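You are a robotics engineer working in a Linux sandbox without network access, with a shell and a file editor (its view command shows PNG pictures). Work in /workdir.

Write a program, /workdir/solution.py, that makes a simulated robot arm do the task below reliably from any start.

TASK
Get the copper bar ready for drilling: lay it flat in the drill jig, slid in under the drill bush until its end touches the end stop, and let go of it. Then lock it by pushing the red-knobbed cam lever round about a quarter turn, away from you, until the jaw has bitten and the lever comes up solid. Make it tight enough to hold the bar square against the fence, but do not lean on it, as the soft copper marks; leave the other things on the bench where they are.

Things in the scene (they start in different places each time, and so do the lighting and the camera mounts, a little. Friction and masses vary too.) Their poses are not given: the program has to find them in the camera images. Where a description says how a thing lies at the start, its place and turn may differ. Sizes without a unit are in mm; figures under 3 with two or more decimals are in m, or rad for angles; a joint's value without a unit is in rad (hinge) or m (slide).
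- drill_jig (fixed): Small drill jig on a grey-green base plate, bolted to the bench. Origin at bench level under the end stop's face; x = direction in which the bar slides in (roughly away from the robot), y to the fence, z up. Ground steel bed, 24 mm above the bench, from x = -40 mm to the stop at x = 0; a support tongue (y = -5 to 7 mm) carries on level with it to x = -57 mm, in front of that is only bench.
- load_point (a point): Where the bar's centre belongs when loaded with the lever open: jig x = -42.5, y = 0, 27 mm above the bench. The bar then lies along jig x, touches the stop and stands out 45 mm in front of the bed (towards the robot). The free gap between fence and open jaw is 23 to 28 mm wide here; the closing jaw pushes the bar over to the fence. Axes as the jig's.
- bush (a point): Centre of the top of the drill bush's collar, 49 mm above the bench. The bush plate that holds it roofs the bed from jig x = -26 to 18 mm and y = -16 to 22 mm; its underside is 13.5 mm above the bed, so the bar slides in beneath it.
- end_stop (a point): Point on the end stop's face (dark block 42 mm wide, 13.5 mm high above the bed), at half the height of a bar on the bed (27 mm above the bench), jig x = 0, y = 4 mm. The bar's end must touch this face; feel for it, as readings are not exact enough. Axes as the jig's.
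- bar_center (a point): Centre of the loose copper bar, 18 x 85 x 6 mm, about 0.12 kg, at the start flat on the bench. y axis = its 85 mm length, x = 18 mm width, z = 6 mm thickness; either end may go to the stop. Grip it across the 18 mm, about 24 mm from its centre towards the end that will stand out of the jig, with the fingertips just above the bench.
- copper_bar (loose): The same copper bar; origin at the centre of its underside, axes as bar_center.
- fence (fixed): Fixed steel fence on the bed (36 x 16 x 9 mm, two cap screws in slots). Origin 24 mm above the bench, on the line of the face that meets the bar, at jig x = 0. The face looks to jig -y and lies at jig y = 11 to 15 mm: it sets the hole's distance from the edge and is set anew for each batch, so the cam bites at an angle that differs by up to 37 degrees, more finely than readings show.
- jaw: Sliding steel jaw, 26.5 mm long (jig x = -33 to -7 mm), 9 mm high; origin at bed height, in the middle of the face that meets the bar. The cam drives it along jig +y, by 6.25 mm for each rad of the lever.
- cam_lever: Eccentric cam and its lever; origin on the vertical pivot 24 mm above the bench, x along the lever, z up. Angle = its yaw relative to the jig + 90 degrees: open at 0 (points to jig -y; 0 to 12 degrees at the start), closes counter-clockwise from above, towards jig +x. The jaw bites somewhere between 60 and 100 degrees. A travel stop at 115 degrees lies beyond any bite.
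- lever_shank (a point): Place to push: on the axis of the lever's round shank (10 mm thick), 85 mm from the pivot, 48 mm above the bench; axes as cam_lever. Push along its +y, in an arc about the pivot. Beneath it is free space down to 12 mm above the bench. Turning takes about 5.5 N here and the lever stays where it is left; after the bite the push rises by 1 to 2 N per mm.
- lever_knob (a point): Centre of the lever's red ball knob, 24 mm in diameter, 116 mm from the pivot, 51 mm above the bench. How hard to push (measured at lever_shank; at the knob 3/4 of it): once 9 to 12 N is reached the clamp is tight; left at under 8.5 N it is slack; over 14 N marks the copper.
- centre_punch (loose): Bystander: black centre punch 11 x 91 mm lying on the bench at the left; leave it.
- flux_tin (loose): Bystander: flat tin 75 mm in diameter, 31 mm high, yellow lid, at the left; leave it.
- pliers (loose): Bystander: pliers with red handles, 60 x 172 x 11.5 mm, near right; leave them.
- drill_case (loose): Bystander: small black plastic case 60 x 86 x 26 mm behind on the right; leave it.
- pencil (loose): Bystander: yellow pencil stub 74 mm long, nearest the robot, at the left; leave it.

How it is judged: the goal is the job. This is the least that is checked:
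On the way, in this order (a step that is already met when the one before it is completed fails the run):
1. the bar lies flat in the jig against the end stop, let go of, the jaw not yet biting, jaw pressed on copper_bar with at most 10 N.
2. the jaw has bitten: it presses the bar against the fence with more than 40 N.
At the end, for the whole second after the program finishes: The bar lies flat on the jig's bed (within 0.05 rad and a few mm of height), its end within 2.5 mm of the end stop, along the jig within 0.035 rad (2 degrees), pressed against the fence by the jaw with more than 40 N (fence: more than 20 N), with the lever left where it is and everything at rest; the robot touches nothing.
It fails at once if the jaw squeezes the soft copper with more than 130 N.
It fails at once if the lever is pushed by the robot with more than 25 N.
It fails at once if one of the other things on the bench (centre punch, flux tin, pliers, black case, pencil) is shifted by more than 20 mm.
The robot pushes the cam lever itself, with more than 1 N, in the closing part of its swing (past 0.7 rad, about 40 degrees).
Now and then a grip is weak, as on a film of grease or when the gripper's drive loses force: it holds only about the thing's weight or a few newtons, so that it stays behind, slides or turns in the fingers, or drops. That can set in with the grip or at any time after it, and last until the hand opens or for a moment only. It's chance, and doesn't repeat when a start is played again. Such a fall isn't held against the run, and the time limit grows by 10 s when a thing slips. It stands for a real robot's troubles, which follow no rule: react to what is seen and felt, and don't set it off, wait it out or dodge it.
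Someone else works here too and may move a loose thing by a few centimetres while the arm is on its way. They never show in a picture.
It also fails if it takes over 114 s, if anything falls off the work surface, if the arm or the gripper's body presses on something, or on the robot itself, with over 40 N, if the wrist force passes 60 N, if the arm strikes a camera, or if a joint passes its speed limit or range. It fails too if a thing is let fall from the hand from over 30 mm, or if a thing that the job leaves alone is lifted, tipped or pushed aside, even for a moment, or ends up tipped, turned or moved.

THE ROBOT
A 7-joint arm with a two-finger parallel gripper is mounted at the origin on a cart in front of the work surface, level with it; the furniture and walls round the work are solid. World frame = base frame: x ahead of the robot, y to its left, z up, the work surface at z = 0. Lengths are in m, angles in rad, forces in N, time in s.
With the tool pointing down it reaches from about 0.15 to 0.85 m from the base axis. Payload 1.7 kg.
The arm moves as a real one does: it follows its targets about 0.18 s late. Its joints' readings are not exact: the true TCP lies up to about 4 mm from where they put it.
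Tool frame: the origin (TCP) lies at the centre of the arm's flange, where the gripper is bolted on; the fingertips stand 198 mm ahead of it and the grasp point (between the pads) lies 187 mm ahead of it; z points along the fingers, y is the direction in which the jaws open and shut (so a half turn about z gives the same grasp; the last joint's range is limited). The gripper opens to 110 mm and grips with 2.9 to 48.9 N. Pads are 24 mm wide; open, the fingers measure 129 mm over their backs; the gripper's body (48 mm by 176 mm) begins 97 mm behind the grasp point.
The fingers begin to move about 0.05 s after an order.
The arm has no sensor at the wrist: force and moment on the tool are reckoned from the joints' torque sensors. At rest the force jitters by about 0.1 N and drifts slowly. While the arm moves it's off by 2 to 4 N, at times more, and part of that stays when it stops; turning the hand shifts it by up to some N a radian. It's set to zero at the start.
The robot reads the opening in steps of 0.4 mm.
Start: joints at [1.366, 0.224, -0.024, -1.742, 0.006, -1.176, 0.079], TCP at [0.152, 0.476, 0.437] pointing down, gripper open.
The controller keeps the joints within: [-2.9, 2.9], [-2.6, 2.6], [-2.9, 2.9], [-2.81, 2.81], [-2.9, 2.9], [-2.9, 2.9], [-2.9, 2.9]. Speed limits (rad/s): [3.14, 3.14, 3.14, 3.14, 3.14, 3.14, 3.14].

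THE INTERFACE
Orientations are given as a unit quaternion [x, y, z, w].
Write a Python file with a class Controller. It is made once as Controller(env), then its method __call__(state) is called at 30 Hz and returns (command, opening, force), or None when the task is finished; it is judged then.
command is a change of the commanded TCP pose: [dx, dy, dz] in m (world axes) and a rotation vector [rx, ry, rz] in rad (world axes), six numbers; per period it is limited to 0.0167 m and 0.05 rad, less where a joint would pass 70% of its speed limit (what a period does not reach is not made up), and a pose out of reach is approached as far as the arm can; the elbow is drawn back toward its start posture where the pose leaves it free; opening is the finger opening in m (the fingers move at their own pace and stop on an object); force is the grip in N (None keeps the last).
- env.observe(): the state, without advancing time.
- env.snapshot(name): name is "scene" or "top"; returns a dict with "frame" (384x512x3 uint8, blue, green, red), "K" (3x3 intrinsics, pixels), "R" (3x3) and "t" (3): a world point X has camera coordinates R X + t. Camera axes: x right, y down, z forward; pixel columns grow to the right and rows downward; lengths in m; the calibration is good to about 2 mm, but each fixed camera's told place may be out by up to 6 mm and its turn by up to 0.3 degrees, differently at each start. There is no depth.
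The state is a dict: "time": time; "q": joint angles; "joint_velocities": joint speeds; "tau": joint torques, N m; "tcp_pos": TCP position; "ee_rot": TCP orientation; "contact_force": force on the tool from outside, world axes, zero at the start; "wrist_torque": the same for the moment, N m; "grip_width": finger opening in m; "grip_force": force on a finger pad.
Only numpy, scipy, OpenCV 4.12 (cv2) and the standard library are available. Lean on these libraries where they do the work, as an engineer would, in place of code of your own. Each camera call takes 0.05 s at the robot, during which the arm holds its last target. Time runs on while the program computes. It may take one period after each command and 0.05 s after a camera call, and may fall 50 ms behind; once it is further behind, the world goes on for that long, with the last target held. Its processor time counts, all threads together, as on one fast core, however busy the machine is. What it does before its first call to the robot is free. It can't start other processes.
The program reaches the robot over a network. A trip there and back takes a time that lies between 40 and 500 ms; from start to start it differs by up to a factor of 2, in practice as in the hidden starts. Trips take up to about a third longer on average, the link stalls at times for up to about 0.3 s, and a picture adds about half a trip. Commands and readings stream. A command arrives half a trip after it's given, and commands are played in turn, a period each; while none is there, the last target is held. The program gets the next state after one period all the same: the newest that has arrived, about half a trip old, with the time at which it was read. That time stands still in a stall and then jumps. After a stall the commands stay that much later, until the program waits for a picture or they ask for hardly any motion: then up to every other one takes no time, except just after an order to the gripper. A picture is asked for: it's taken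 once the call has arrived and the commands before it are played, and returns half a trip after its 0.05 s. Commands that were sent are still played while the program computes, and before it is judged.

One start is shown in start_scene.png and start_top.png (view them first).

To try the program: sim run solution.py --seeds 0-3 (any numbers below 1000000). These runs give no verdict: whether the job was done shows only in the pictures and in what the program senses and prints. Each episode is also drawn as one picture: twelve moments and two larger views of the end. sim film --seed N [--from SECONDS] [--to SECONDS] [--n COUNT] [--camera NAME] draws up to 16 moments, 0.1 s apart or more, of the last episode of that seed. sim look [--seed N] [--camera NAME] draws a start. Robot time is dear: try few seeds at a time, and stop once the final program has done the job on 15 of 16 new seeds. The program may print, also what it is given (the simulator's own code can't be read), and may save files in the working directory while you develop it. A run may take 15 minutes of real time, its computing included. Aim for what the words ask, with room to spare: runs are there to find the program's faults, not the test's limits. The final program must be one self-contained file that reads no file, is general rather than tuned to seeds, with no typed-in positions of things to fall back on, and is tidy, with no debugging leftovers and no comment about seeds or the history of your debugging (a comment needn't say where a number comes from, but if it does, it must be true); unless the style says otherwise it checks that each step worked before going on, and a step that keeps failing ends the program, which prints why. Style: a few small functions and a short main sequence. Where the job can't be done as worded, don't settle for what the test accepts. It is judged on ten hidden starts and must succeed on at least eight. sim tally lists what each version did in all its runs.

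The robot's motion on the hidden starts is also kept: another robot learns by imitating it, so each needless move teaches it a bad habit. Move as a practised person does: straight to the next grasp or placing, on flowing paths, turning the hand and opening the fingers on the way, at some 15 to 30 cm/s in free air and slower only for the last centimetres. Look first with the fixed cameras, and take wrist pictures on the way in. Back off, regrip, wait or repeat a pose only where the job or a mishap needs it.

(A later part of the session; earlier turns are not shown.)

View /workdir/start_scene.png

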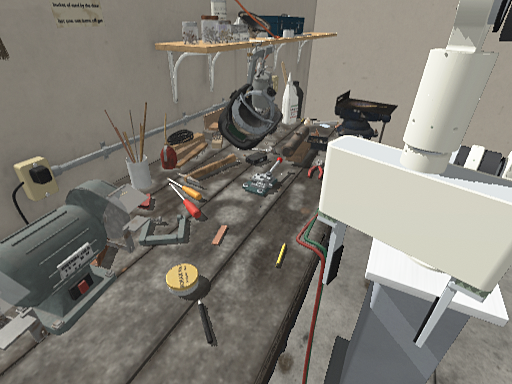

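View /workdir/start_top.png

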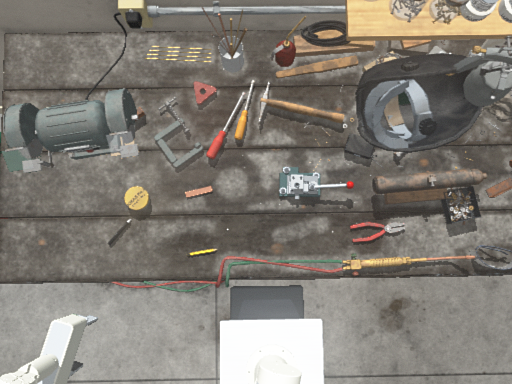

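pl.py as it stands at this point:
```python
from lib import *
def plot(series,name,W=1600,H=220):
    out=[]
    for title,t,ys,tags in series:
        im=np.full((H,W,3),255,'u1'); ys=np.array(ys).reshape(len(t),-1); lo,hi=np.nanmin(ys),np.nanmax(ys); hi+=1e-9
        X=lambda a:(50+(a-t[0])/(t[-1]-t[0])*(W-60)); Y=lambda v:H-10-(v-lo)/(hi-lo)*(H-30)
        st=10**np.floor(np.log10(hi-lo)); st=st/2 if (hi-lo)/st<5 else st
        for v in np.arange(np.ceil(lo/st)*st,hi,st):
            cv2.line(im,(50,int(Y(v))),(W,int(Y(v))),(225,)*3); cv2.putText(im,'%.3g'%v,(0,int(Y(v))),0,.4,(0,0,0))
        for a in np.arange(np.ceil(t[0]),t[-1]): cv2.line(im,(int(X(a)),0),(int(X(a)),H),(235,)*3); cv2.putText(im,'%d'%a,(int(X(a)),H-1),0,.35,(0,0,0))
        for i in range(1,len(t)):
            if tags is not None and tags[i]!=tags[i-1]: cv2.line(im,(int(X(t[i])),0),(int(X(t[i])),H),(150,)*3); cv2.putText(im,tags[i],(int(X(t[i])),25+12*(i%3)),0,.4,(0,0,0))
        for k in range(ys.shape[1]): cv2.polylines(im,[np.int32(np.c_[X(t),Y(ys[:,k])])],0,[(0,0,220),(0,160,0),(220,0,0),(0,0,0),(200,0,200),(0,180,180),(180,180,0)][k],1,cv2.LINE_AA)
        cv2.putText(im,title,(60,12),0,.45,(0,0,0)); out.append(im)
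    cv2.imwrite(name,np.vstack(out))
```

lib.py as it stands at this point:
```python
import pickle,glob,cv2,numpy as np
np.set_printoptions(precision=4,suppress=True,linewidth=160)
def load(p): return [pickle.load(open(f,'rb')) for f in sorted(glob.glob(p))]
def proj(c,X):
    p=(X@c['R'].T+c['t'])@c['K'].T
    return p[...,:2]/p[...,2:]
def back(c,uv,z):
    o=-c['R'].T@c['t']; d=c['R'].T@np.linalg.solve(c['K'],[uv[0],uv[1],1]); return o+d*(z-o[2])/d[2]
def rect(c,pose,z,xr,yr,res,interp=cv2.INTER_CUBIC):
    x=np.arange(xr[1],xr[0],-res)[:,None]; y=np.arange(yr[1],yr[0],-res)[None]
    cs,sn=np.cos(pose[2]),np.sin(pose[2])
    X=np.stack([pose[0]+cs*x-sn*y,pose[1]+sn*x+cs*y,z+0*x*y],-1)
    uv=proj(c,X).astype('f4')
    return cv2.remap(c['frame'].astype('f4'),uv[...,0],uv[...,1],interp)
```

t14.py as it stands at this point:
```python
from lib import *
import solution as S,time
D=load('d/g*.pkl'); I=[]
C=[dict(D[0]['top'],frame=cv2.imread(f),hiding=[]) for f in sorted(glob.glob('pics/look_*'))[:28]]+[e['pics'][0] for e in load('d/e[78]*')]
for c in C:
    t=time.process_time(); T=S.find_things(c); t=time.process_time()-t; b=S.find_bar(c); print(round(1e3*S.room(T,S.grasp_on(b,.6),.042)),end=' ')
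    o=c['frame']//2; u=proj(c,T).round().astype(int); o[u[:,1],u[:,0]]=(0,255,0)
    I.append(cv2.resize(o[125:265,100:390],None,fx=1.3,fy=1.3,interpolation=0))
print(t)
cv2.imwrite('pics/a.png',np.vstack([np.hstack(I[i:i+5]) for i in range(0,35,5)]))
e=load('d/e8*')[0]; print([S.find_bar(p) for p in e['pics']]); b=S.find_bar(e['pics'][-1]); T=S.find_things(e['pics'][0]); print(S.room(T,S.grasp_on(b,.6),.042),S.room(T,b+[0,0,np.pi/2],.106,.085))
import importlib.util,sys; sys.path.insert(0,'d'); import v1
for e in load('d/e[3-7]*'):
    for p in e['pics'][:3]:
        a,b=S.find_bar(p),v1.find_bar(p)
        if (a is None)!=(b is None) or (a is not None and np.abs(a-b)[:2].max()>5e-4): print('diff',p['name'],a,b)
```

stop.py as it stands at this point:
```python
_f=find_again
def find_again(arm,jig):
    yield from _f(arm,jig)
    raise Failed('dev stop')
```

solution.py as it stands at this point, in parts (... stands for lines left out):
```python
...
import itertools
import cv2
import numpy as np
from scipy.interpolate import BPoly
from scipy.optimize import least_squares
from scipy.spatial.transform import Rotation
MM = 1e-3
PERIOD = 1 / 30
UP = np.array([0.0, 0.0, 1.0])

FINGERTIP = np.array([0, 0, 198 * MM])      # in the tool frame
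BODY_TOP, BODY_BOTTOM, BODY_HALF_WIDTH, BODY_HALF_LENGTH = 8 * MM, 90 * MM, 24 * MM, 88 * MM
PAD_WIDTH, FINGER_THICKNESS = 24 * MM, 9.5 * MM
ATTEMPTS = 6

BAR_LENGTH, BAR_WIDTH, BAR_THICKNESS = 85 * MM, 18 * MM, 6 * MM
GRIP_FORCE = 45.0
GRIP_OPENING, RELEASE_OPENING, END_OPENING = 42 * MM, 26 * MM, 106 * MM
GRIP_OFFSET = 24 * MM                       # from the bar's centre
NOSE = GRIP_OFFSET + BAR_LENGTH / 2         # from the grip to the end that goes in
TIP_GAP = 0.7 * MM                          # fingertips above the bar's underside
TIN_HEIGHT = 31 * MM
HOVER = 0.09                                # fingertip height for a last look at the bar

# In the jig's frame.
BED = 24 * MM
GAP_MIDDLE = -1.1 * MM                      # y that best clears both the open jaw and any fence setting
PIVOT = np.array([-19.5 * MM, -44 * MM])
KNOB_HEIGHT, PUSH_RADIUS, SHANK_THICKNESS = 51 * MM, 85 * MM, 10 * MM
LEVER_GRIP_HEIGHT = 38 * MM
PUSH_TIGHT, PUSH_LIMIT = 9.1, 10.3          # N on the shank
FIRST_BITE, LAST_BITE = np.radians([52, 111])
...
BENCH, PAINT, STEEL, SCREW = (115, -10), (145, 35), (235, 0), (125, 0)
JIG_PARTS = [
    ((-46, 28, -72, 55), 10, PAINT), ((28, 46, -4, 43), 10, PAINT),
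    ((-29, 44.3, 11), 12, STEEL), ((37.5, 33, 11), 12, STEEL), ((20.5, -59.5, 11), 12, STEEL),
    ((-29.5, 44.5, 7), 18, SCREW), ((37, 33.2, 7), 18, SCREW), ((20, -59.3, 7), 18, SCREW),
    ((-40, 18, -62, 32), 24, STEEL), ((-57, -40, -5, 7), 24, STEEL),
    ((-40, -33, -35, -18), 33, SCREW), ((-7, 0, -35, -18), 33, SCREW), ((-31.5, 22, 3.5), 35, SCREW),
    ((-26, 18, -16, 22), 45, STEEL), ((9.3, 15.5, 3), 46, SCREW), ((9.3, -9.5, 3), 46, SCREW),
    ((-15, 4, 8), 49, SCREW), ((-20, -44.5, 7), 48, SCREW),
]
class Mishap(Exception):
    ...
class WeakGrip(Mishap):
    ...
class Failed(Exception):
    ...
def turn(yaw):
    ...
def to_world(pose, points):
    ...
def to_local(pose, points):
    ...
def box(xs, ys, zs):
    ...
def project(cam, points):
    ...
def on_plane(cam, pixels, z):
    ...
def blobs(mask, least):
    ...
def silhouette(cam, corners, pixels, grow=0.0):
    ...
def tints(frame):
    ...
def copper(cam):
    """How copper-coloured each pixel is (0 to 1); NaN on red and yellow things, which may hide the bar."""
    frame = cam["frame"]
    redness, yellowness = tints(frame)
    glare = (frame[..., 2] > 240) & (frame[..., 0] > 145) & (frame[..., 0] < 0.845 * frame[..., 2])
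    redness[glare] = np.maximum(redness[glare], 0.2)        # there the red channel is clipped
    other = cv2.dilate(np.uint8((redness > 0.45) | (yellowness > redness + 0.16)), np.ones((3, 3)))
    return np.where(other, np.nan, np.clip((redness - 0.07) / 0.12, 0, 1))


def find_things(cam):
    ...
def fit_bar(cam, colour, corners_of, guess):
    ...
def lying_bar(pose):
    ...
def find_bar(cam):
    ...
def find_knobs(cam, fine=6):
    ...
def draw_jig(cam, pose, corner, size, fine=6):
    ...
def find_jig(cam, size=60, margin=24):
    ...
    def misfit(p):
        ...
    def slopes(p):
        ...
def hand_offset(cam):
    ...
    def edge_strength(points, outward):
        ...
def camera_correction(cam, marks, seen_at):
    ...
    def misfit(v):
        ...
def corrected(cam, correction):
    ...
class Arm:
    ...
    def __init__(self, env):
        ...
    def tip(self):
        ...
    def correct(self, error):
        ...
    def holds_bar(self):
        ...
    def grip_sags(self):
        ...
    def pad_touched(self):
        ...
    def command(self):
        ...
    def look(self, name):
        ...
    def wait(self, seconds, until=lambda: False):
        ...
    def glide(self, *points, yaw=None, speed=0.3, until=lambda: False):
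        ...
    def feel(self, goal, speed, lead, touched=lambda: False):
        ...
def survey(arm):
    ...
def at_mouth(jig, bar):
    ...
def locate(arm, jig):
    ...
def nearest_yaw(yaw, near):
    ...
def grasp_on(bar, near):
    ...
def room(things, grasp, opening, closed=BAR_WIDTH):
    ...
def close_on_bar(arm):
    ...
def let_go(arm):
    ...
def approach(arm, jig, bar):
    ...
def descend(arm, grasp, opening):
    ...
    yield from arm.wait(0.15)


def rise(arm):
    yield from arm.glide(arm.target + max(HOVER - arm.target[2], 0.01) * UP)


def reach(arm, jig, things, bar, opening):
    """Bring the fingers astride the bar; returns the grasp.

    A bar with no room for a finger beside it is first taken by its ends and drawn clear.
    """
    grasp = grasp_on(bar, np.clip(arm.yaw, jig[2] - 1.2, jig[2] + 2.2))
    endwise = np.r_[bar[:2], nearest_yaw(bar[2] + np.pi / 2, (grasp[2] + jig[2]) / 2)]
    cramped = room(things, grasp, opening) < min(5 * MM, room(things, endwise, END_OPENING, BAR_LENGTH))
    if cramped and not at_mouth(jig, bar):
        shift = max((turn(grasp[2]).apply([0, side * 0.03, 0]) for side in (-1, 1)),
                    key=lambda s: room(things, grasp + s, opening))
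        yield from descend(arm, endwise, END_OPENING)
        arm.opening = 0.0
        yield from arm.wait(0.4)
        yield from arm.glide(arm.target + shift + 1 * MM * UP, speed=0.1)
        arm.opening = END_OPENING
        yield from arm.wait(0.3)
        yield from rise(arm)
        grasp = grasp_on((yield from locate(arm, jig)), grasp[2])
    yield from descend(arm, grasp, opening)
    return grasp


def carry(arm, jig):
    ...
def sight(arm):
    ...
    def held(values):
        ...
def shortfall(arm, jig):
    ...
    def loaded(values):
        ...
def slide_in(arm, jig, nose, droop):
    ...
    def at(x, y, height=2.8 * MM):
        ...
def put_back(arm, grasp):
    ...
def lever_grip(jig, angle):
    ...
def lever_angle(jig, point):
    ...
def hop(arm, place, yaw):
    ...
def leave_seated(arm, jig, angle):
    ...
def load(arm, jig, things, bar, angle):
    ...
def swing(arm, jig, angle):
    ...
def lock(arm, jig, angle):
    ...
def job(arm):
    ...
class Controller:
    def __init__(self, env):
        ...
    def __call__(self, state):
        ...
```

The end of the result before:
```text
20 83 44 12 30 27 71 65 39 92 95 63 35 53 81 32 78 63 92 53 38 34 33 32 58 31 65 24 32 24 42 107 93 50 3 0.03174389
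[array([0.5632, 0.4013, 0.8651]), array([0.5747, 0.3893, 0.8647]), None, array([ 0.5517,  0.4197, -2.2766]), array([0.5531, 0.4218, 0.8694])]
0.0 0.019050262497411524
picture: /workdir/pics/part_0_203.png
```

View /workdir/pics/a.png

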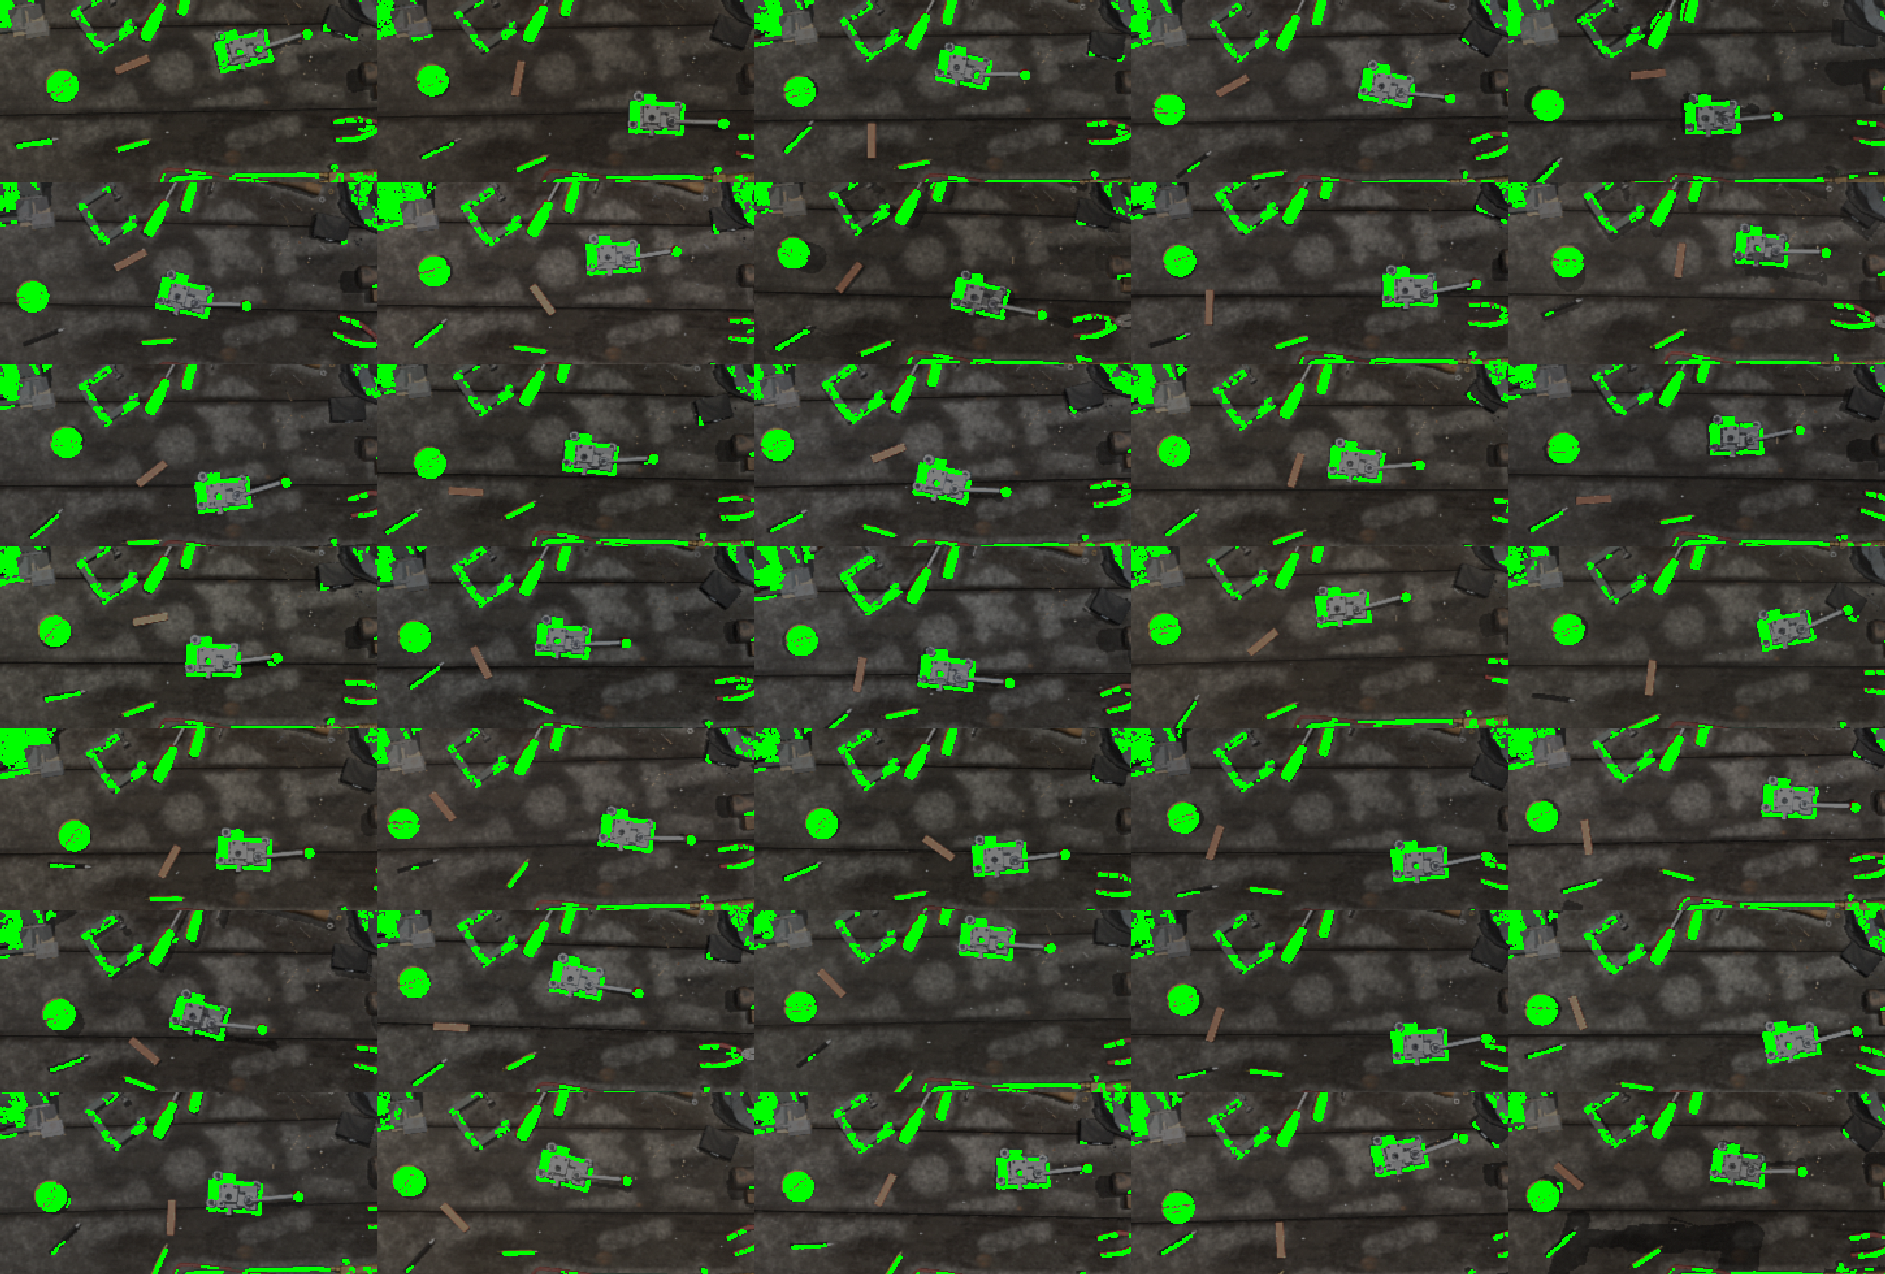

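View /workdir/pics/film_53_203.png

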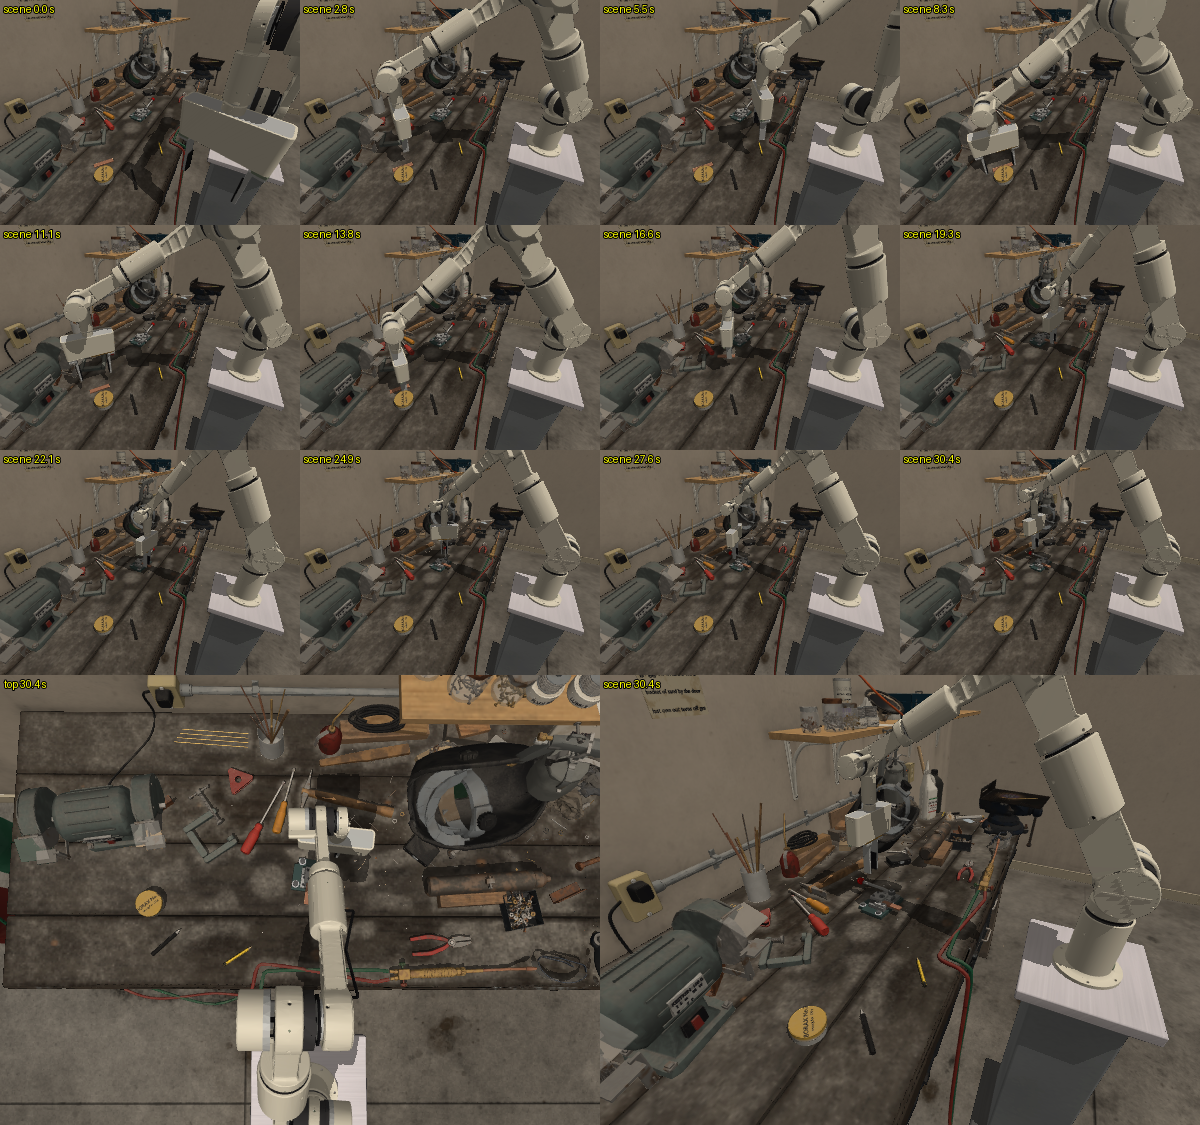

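```bash
cd /workdir; python - <<'E'
s=open('solution.py').read()
a=s.index("def reach("); b=s.index("def carry")
s=s[:a]+'''def draw_clear(arm, endwise, shift):
    """Take the bar by its ends, slide it aside, let go and rise."""
    yield from descend(arm, endwise, END_OPENING)
    arm.opening = 0.0
    yield from arm.wait(0.4)
    yield from arm.glide(arm.target + shift + 1 * MM * UP, speed=0.1)
    arm.opening = END_OPENING
    yield from arm.wait(0.3)
    yield from rise(arm)


def reach(arm, jig, things, bar, opening):
    """Bring the fingers astride the bar, first making room beside it if there is none; returns the grasp."""
    grasp = grasp_on(bar, (arm.yaw + jig[2]) / 2)
    endwise = np.r_[bar[:2], nearest_yaw(bar[2] + np.pi / 2, (grasp[2] + jig[2]) / 2)]
    cramped = room(things, grasp, opening) < min(5 * MM, room(things, endwise, END_OPENING, BAR_LENGTH))
    if cramped and not at_mouth(jig, bar):
        shifts = turn(grasp[2]).apply([[0, -0.03, 0], [0, 0.03, 0]])
        yield from draw_clear(arm, endwise, max(shifts, key=lambda shift: room(things, grasp + shift, opening)))
        grasp = grasp_on((yield from locate(arm, jig)), grasp[2])
    yield from descend(arm, grasp, opening)
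    return grasp


'''+s[b:]
s=s.replace("TIN_HEIGHT = 31 * MM\nHOVER = 0.09                                # fingertip height for a last look at the bar\n","HOVER = 0.09                                # fingertip height for a last look at the bar\nTIN_HEIGHT = 31 * MM                        # of the only broad thing that lies near the bar\n")
open('solution.py','w').write(s)
E
awk 'length>120{print FNR}' solution.py
(cat solution.py; echo "PROBE=0;RUN='e9';FAULTS={6459:('drop',-.05),5080:('air',.08),4905:('drop',-.021)}"; cat x3.py inj.py wrap.py) > dev.py; sim run dev.py --seeds 7,9,15 | grep -v -e drawn -e fit -e offset
```

```text
seed 7: ran (42.76 s, 0.2 s of it while the program computed)
  peaks (forces smoothed over 0.04 s; joint_speed as a share of its limit): {'wrist_N': 21.11, 'joint_speed': 0.31}
  printed:
    bias [ 3.4 -1.5 -0.6] 5.3
    inject drop [-0.11507639 -0.0008492   0.02877672]
    feel True [-109.3   -1.1   26.8]
    Attempt 1: the bar dropped
    bias [ 3.  -2.5 -0.6] 16.3
    Attempt 2: the bar sits badly in the fingers
    bias [ 3.4 -2.  -0.6] 24.4
    feel True [-64.7  -1.1  25.4]
    stop [ 2.2 -1.1 25.4] 31.0
    Locked at 94 degrees
    peak push 11.3, max width 31.8
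    time 38.6
    END bar x,y,yaw [-1.9  5.7  0.1] 0.86 lever [97]
    d/e9_6459.pkl
seed 9: ran (30.87 s, 0.12 s of it while the program computed)
  peaks (forces smoothed over 0.04 s; joint_speed as a share of its limit): {'wrist_N': 22.03, 'joint_speed': 0.3}; upsets: ['copper_bar was moved 22 mm at 2.3 s']
  printed:
    bias [ 5.8  0.2 -0.7] 5.3
    inject air [-0.12425761  0.07568891  0.07563651]
    Attempt 1: the grip gave way
    bias [ 5.8  0.2 -0.5] 13.8
    feel True [-64.2  -1.1  25.5]
    stop [-0.1 -1.1 25.5] 19.7
    Locked at 97 degrees
    peak push 11.3, max width 33.7
    time 27.4
    END bar x,y,yaw [-2.2  6.5  1.6] 0.81 lever [99]
    d/e9_5080.pkl
seed 15: ran (54.91 s, 0.23 s of it while the program computed)
  peaks (forces smoothed over 0.04 s; joint_speed as a share of its limit): {'wrist_N': 44.24, 'joint_speed': 0.44}
  printed:
    bias [ 2.1  1.6 -0.7] 5.3
    Attempt 1: the grip gave way
    Attempt 2: the grip gave way
    Attempt 3: the grip gave way
    inject drop [-0.08699832 -0.00093021  0.02631678]
    feel True [-81.3  -1.1  25.9]
    Attempt 4: the bar dropped
    Attempt 5: the fingers did not come down on the bench
    bias [ 1.1  1.8 -0.7] 39.6
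    feel True [-67.7  -1.1  25.5]
    stop [-0.  -1.1 25.5] 45.4
    Locked at 68 degrees
    peak push 11.5, max width 32.9
    time 51.4
    END bar x,y,yaw [-1.8  3.5 -0.3] 0.83 lever [70]
    d/e9_4905.pkl
3 run
```

```bash
cd /workdir; python - <<'E'
from pl import *
import solution as S
e=load('d/e9_4905*')[0]; SS=[]
for t0,t1 in ((5,18),(20,40)):
    L=[l for l in e['log'] if t0<l['time']<t1]; t=np.array([l['time'] for l in L]); tg=[(l['tag'].split('.')+['',''])[2] for l in L]
    SS.append(('gf,w,z,F',t,[(l['grip_force'],min(60,l['grip_width']*1e3),min(60,l['tip'][2]*500),np.linalg.norm(l['contact_force'])) for l in L],tg))
plot(SS,'pics/a.png',H=300)
ims=[]
for p in e['pics']:
    if p['tag']=='locate' and p['st']['time']>10:
        b=S.find_bar(p); print(p['name'],p['st']['time'],None if b is None else (S.to_local(e['jig'],b*[1,1,0]),b[2]-e['jig'][2]))
        u=proj(p,S.to_world(e['jig'],[-.06,0,0.01])).astype(int); ims.append(cv2.resize(p['frame'][u[1]-30:u[1]+30,u[0]-30:u[0]+30],None,fx=6,fy=6,interpolation=0))
cv2.imwrite('pics/b.png',np.hstack(ims))
E
```

View /workdir/pics/a.png

View /workdir/pics/b.png

```text
scene 22.6583 (array([-0.1039,  0.0056,  0.    ]), np.float64(3.1074825898077623))
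top 24.275 None
top 26.5417 (array([-0.1356, -0.1858,  0.    ]), np.float64(1.6192395170194376))
scene 31.2083 (array([-0.1026,  0.0048,  0.    ]), np.float64(3.0955771703615227))
top 33.2083 None
top 35.4583 (array([-0.1022,  0.0035,  0.    ]), np.float64(3.1115038267743245))
```

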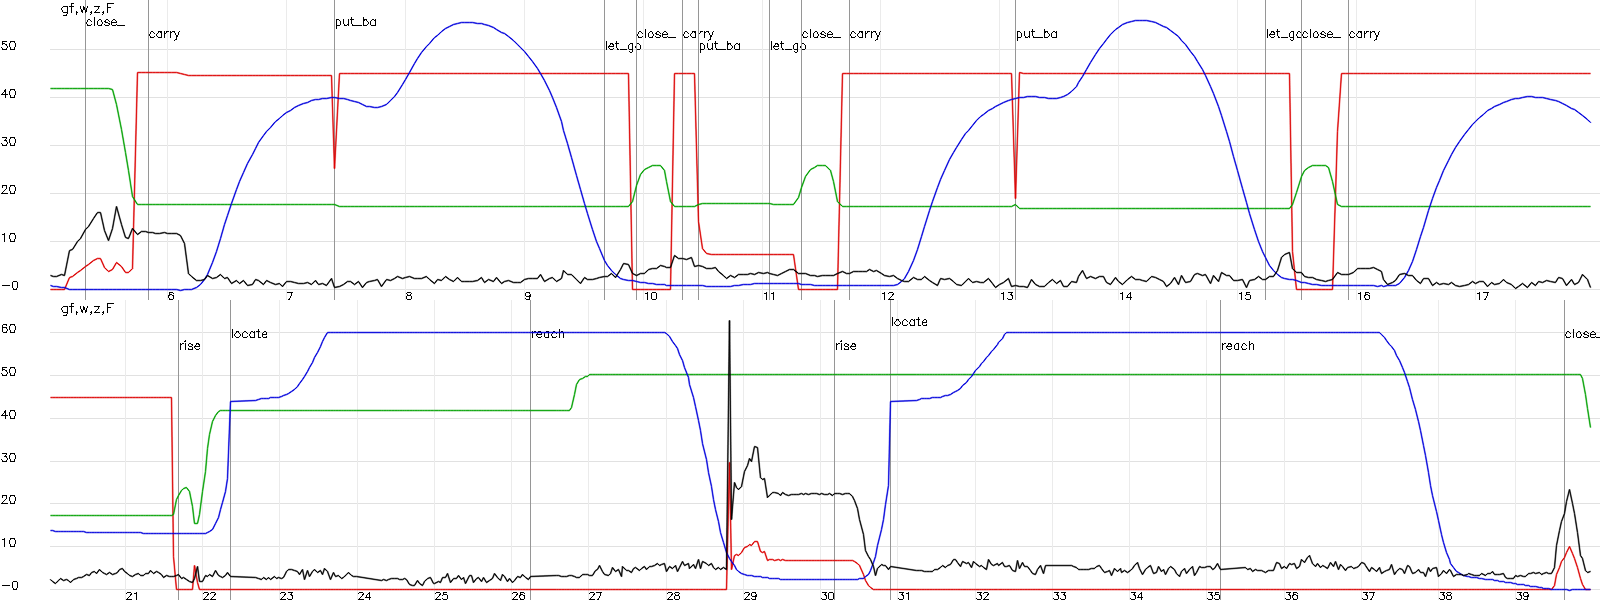

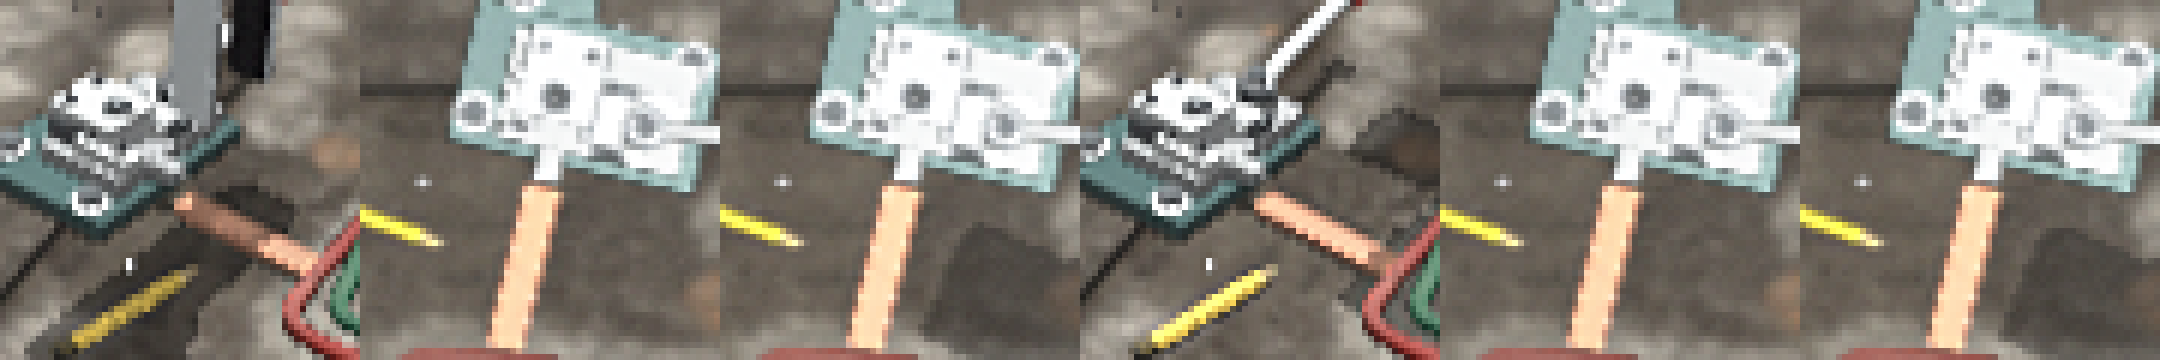

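```bash
cd /workdir; cat > t15.py <<'E'
from lib import *
import solution as S
e=load('d/e9_4905*')[0]; ims=[]
fb=S.fit_bar
def f(*a):
    r=fb(*a); print('   cand',r); return r
S.fit_bar=f
for p in e['pics']:
    if p['tag']=='locate' and p['name']=='top':
        print(p['st']['time']); S.find_bar(p); c=S.copper(p); o=cv2.cvtColor(np.uint8(255*np.nan_to_num(c)),8); o[np.isnan(c)]=(255,0,0)
        ims.append(cv2.resize(np.hstack([o[215:290,215:400],p['frame'][215:290,215:400]]),None,fx=5,fy=5,interpolation=0))
cv2.imwrite('pics/a.png',np.vstack(ims[:3]))
E
python t15.py
```

View /workdir/pics/a.png

```text
24.275
26.5417
   cand (array([ 0.3173, -0.0944,  1.3971]), np.float64(0.740707373246608))
33.2083
35.4583
   cand (array([0.3917, 0.0829, 2.8894]), np.float64(0.6877338071940869))
   cand (array([ 0.3144, -0.0956,  1.3058]), np.float64(0.5706615546038702))
```

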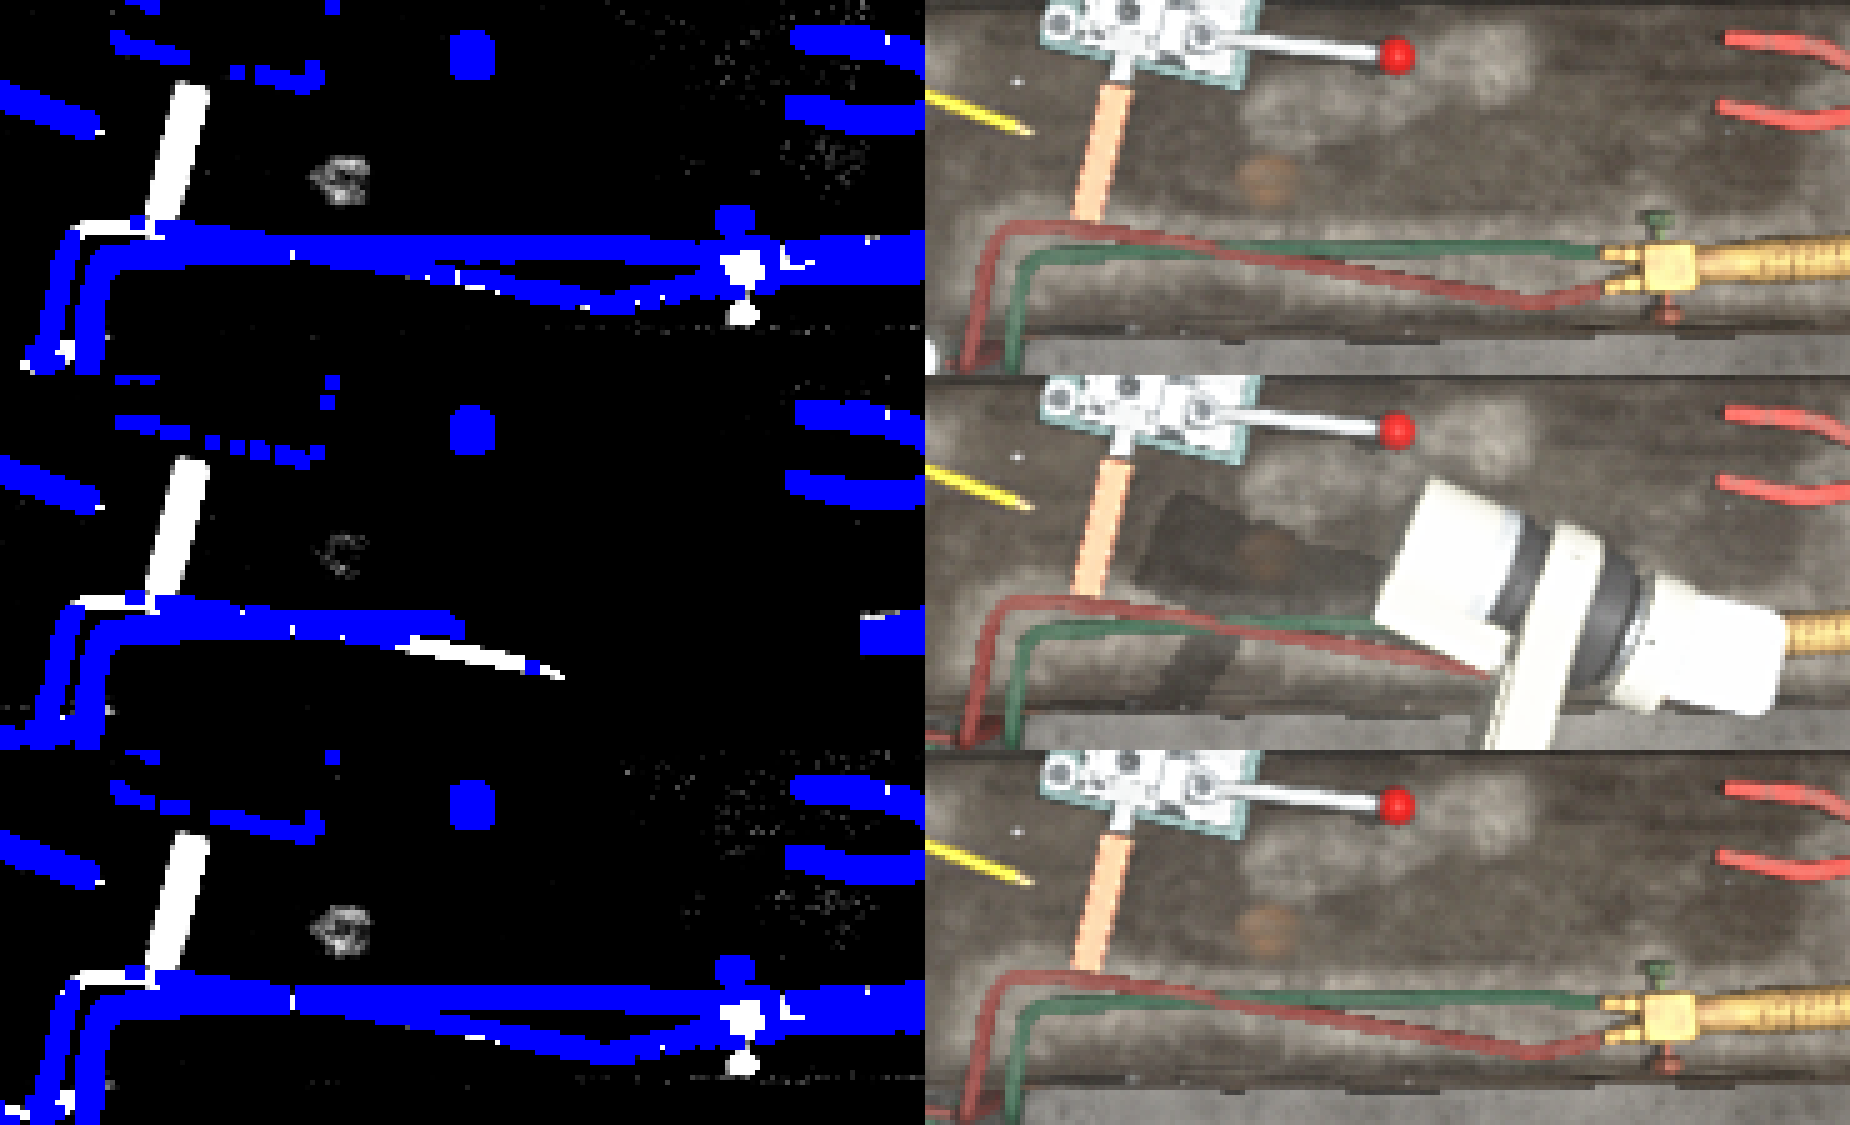

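```bash
cd /workdir; cp solution.py d/v2.py; python - <<'E'
s=open('solution.py').read()
a="np.uint8((redness > 0.45) | (yellowness > redness + 0.16))"
assert a in s
s=s.replace(a,"np.uint8((redness > np.minimum(0.45, yellowness + 0.31)) | (yellowness > redness + 0.16))")
s=s.replace('''    other = cv2.dilate(np.uint8((redness > np.minimum(0.45, yellowness + 0.31)) | (yellowness > redness + 0.16)), np.ones((3, 3)))
''','''    red, yellow = redness > np.minimum(0.45, yellowness + 0.31), yellowness > redness + 0.16
    other = cv2.dilate(np.uint8(red | yellow), np.ones((3, 3)))
''')
s=s.replace("ATTEMPTS = 6","ATTEMPTS = 8")
open('solution.py','w').write(s)
E
python t15.py; python - <<'E'
from lib import *
import sys; sys.path.insert(0,'d'); import v2, solution as S
n=0; R=[]; ov=[]
fb=S.fit_bar; cand=[]
def f(*a):
    r=fb(*a); cand.append(r); return r
S.fit_bar=f
P=[p for e in load('d/e[3-9]*') for p in e['pics']]
D=load('d/g*.pkl'); P+=[dict(D[0]['top'],frame=cv2.imread(f),hiding=[],name='top',tag='survey') for f in glob.glob('pics/look_*')]
for p in P:
    a0,b0=S.copper(p),v2.copper(p)
    if p['tag'] in('sight','shortfall') and p['name']=='scene':
        u=proj(p,p['target']).astype(int); w=np.s_[u[1]-15:u[1]+25,u[0]-25:u[0]+8]; R.append(np.nansum(a0[w])/max(1,np.nansum(b0[w]))); continue
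    if p['tag'] not in('survey','locate','reach','find_again','look_for_bar'): continue
    cand.clear(); a,b=S.find_bar(p),v2.find_bar(p); n+=1
    if a is not None: ov.append(max(c[1] for c in cand))
    if len(cand)>1: print('several',[(c[0][:2],round(c[1],2)) for c in cand])
    if a is None or b is None or np.abs(a-b)[:2].max()>8e-4: print('diff',p['name'],p['tag'],a,b)
print(n,np.sort(R)[:8],np.sort(ov)[:10])
E
```

```text
24.275
   cand (array([0.392 , 0.0828, 2.889 ]), np.float64(0.8171654267676021))
26.5417
   cand (array([0.392 , 0.0828, 2.8874]), np.float64(0.8145079811617786))
33.2083
   cand (array([0.392 , 0.0828, 2.8888]), np.float64(0.8208744777188118))
35.4583
   cand (array([0.3921, 0.0827, 2.8885]), np.float64(0.8179618172504393))
several [(array([0.5079, 0.1749]), np.float64(0.87)), (array([0.6131, 0.394 ]), np.float64(0.48))]
several [(array([0.5018, 0.1761]), np.float64(0.89)), (array([0.6063, 0.3947]), np.float64(0.48))]
several [(array([0.5041, 0.1817]), np.float64(0.89)), (array([0.6061, 0.3935]), np.float64(0.5))]
several [(array([0.5042, 0.1818]), np.float64(0.89)), (array([0.6076, 0.3951]), np.float64(0.54)), (array([0.5709, 0.3901]), np.float64(0.34))]
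several [(array([0.4883, 0.3085]), np.float64(0.89)), (array([0.5611, 0.4479]), np.float64(0.63)), (array([0.529 , 0.4213]), np.float64(0.58))]
several [(array([ 0.3214, -0.2975]), np.float64(0.55)), (array([0.4837, 0.3127]), np.float64(0.9)), (array([0.5579, 0.4492]), np.float64(0.68)), (array([0.5275, 0.4256]), np.float64(0.51))]
several [(array([ 0.3278, -0.3166]), np.float64(0.7)), (array([0.5109, 0.2976]), np.float64(0.9))]
several [(array([0.5067, 0.3008]), np.float64(0.89)), (array([0.5842, 0.4231]), np.float64(0.43)), (array([0.5474, 0.4167]), np.float64(0.32))]
several [(array([0.5486, 0.3863]), np.float64(0.44)), (array([0.5721, 0.4169]), np.float64(0.6)), (array([0.3693, 0.3655]), np.float64(0.91))]
several [(array([0.4599, 0.2042]), np.float64(0.88)), (array([0.6046, 0.4352]), np.float64(0.47)), (array([0.5661, 0.4304]), np.float64(0.33))]
several [(array([0.4662, 0.2019]), np.float64(0.88)), (array([0.6112, 0.4335]), np.float64(0.45)), (array([0.5725, 0.4287]), np.float64(0.33))]
several [(array([0.4971, 0.2882]), np.float64(0.89)), (array([0.5333, 0.4399]), np.float64(0.49)), (array([0.4988, 0.4358]), np.float64(0.28))]
several [(array([0.5012, 0.2915]), np.float64(0.9)), (array([0.537 , 0.4433]), np.float64(0.5))]
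several [(array([0.4791, 0.3617]), np.float64(0.9)), (array([0.623 , 0.4469]), np.float64(0.57))]
several [(array([0.4971, 0.2882]), np.float64(0.89)), (array([0.5333, 0.4399]), np.float64(0.49)), (array([0.4988, 0.4358]), np.float64(0.28))]
several [(array([0.5012, 0.2916]), np.float64(0.9)), (array([0.5373, 0.4431]), np.float64(0.49))]
several [(array([0.3908, 0.0831]), np.float64(0.78)), (array([0.537 , 0.4436]), np.float64(0.46)), (array([0.5023, 0.4396]), np.float64(0.31))]
several [(array([0.4791, 0.3617]), np.float64(0.9)), (array([0.623 , 0.4469]), np.float64(0.57))]
several [(array([ 0.3293, -0.3098]), np.float64(0.55)), (array([0.4813, 0.3675]), np.float64(0.9))]
several [(array([0.5133, 0.0888]), np.float64(0.87)), (array([0.6251, 0.4527]), np.float64(0.57))]
several [(array([0.4599, 0.2042]), np.float64(0.88)), (array([0.6046, 0.4352]), np.float64(0.47)), (array([0.5661, 0.4304]), np.float64(0.33))]
several [(array([0.4663, 0.2018]), np.float64(0.88)), (array([0.6109, 0.4341]), np.float64(0.46)), (array([0.5728, 0.4278]), np.float64(0.33))]
several [(array([0.6117, 0.432 ]), np.float64(0.44)), (array([0.5722, 0.4278]), np.float64(0.33))]
diff scene find_again None None
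several [(array([0.6118, 0.4319]), np.float64(0.44)), (array([0.5724, 0.4287]), np.float64(0.33))]
diff scene find_again None None
several [(array([0.6109, 0.4331]), np.float64(0.44)), (array([0.5726, 0.4282]), np.float64(0.33))]
diff scene find_again None None
several [(array([0.6106, 0.4326]), np.float64(0.43)), (array([0.5723, 0.4289]), np.float64(0.32))]
diff scene find_again None None
several [(array([0.6117, 0.432 ]), np.float64(0.43)), (array([0.5723, 0.4278]), np.float64(0.32))]
diff scene find_again None None
several [(array([0.6113, 0.4332]), np.float64(0.44)), (array([0.5726, 0.4295]), np.float64(0.33))]
diff scene find_again None None
several [(array([0.5091, 0.3452]), np.float64(0.9)), (array([0.6065, 0.4104]), np.float64(0.5)), (array([0.5699, 0.4016]), np.float64(0.34))]
several [(array([0.5781, 0.2082]), np.float64(0.87)), (array([0.614 , 0.4007]), np.float64(0.57))]
several [(array([0.567 , 0.2093]), np.float64(0.87)), (array([0.6048, 0.4011]), np.float64(0.54)), (array([0.5712, 0.3943]), np.float64(0.28))]
several [(array([0.4599, 0.2042]), np.float64(0.88)), (array([0.6046, 0.4352]), np.float64(0.47)), (array([0.5661, 0.4304]), np.float64(0.33))]
several [(array([0.4663, 0.2018]), np.float64(0.88)), (array([0.6109, 0.4341]), np.float64(0.46)), (array([0.5728, 0.4278]), np.float64(0.33))]
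several [(array([0.6117, 0.432 ]), np.float64(0.44)), (array([0.5722, 0.4278]), np.float64(0.33))]
diff scene find_again None None
several [(array([0.4654, 0.2046]), np.float64(0.89)), (array([0.6106, 0.4341]), np.float64(0.45)), (array([0.5723, 0.4289]), np.float64(0.33))]
several [(array([0.4655, 0.2045]), np.float64(0.89)), (array([0.6109, 0.4338]), np.float64(0.45)), (array([0.5725, 0.4287]), np.float64(0.33))]
several [(array([0.5091, 0.3452]), np.float64(0.9)), (array([0.6065, 0.4104]), np.float64(0.5)), (array([0.5699, 0.4016]), np.float64(0.34))]
several [(array([0.5374, 0.3647]), np.float64(0.86)), (array([0.5815, 0.4362]), np.float64(0.41))]
several [(array([0.5475, 0.2274]), np.float64(0.87)), (array([0.5841, 0.4355]), np.float64(0.62)), (array([0.5518, 0.4161]), np.float64(0.52))]
several [(array([ 0.3306, -0.3092]), np.float64(0.74)), (array([0.5434, 0.223 ]), np.float64(0.88)), (array([0.5808, 0.4308]), np.float64(0.63)), (array([0.5481, 0.4141]), np.float64(0.58))]
diff scene reach None None
several [(array([ 0.3284, -0.2973]), np.float64(0.51)), (array([0.5517, 0.4197]), np.float64(0.85))]
several [(array([0.4971, 0.2882]), np.float64(0.89)), (array([0.5333, 0.4399]), np.float64(0.49)), (array([0.4988, 0.4358]), np.float64(0.28))]
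several [(array([0.5012, 0.2916]), np.float64(0.9)), (array([0.5366, 0.4426]), np.float64(0.51))]
several [(array([0.391, 0.085]), np.float64(0.78)), (array([0.537 , 0.4437]), np.float64(0.46)), (array([0.5032, 0.4394]), np.float64(0.31))]
diff top locate [0.392  0.0828 2.889 ] None
diff top locate [0.392  0.0828 2.8874] [ 0.3173 -0.0944  1.3971]
several [(array([0.3915, 0.0842]), np.float64(0.83)), (array([0.537 , 0.4437]), np.float64(0.46)), (array([0.5019, 0.4394]), np.float64(0.32))]
diff top locate [0.392  0.0828 2.8888] None
several [(array([ 0.332 , -0.2991]), np.float64(0.68)), (array([0.4003, 0.0438]), np.float64(0.76))]
several [(array([0.4599, 0.2042]), np.float64(0.88)), (array([0.6046, 0.4352]), np.float64(0.47)), (array([0.5661, 0.4304]), np.float64(0.33))]
several [(array([0.4663, 0.2019]), np.float64(0.88)), (array([0.6106, 0.4343]), np.float64(0.46)), (array([0.5726, 0.4279]), np.float64(0.33))]
several [(array([0.6107, 0.4332]), np.float64(0.44)), (array([0.5724, 0.4296]), np.float64(0.33))]
diff scene locate None None
several [(array([0.4668, 0.2039]), np.float64(0.88)), (array([0.6107, 0.4344]), np.float64(0.47)), (array([0.5721, 0.4288]), np.float64(0.33))]
198 [0.8629 0.8697 0.9277 0.9375 0.9542 0.9552 0.9559 0.9574] [0.7215 0.7314 0.7562 0.7566 0.7777 0.7806 0.7808 0.7959 0.7969 0.7987]
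```

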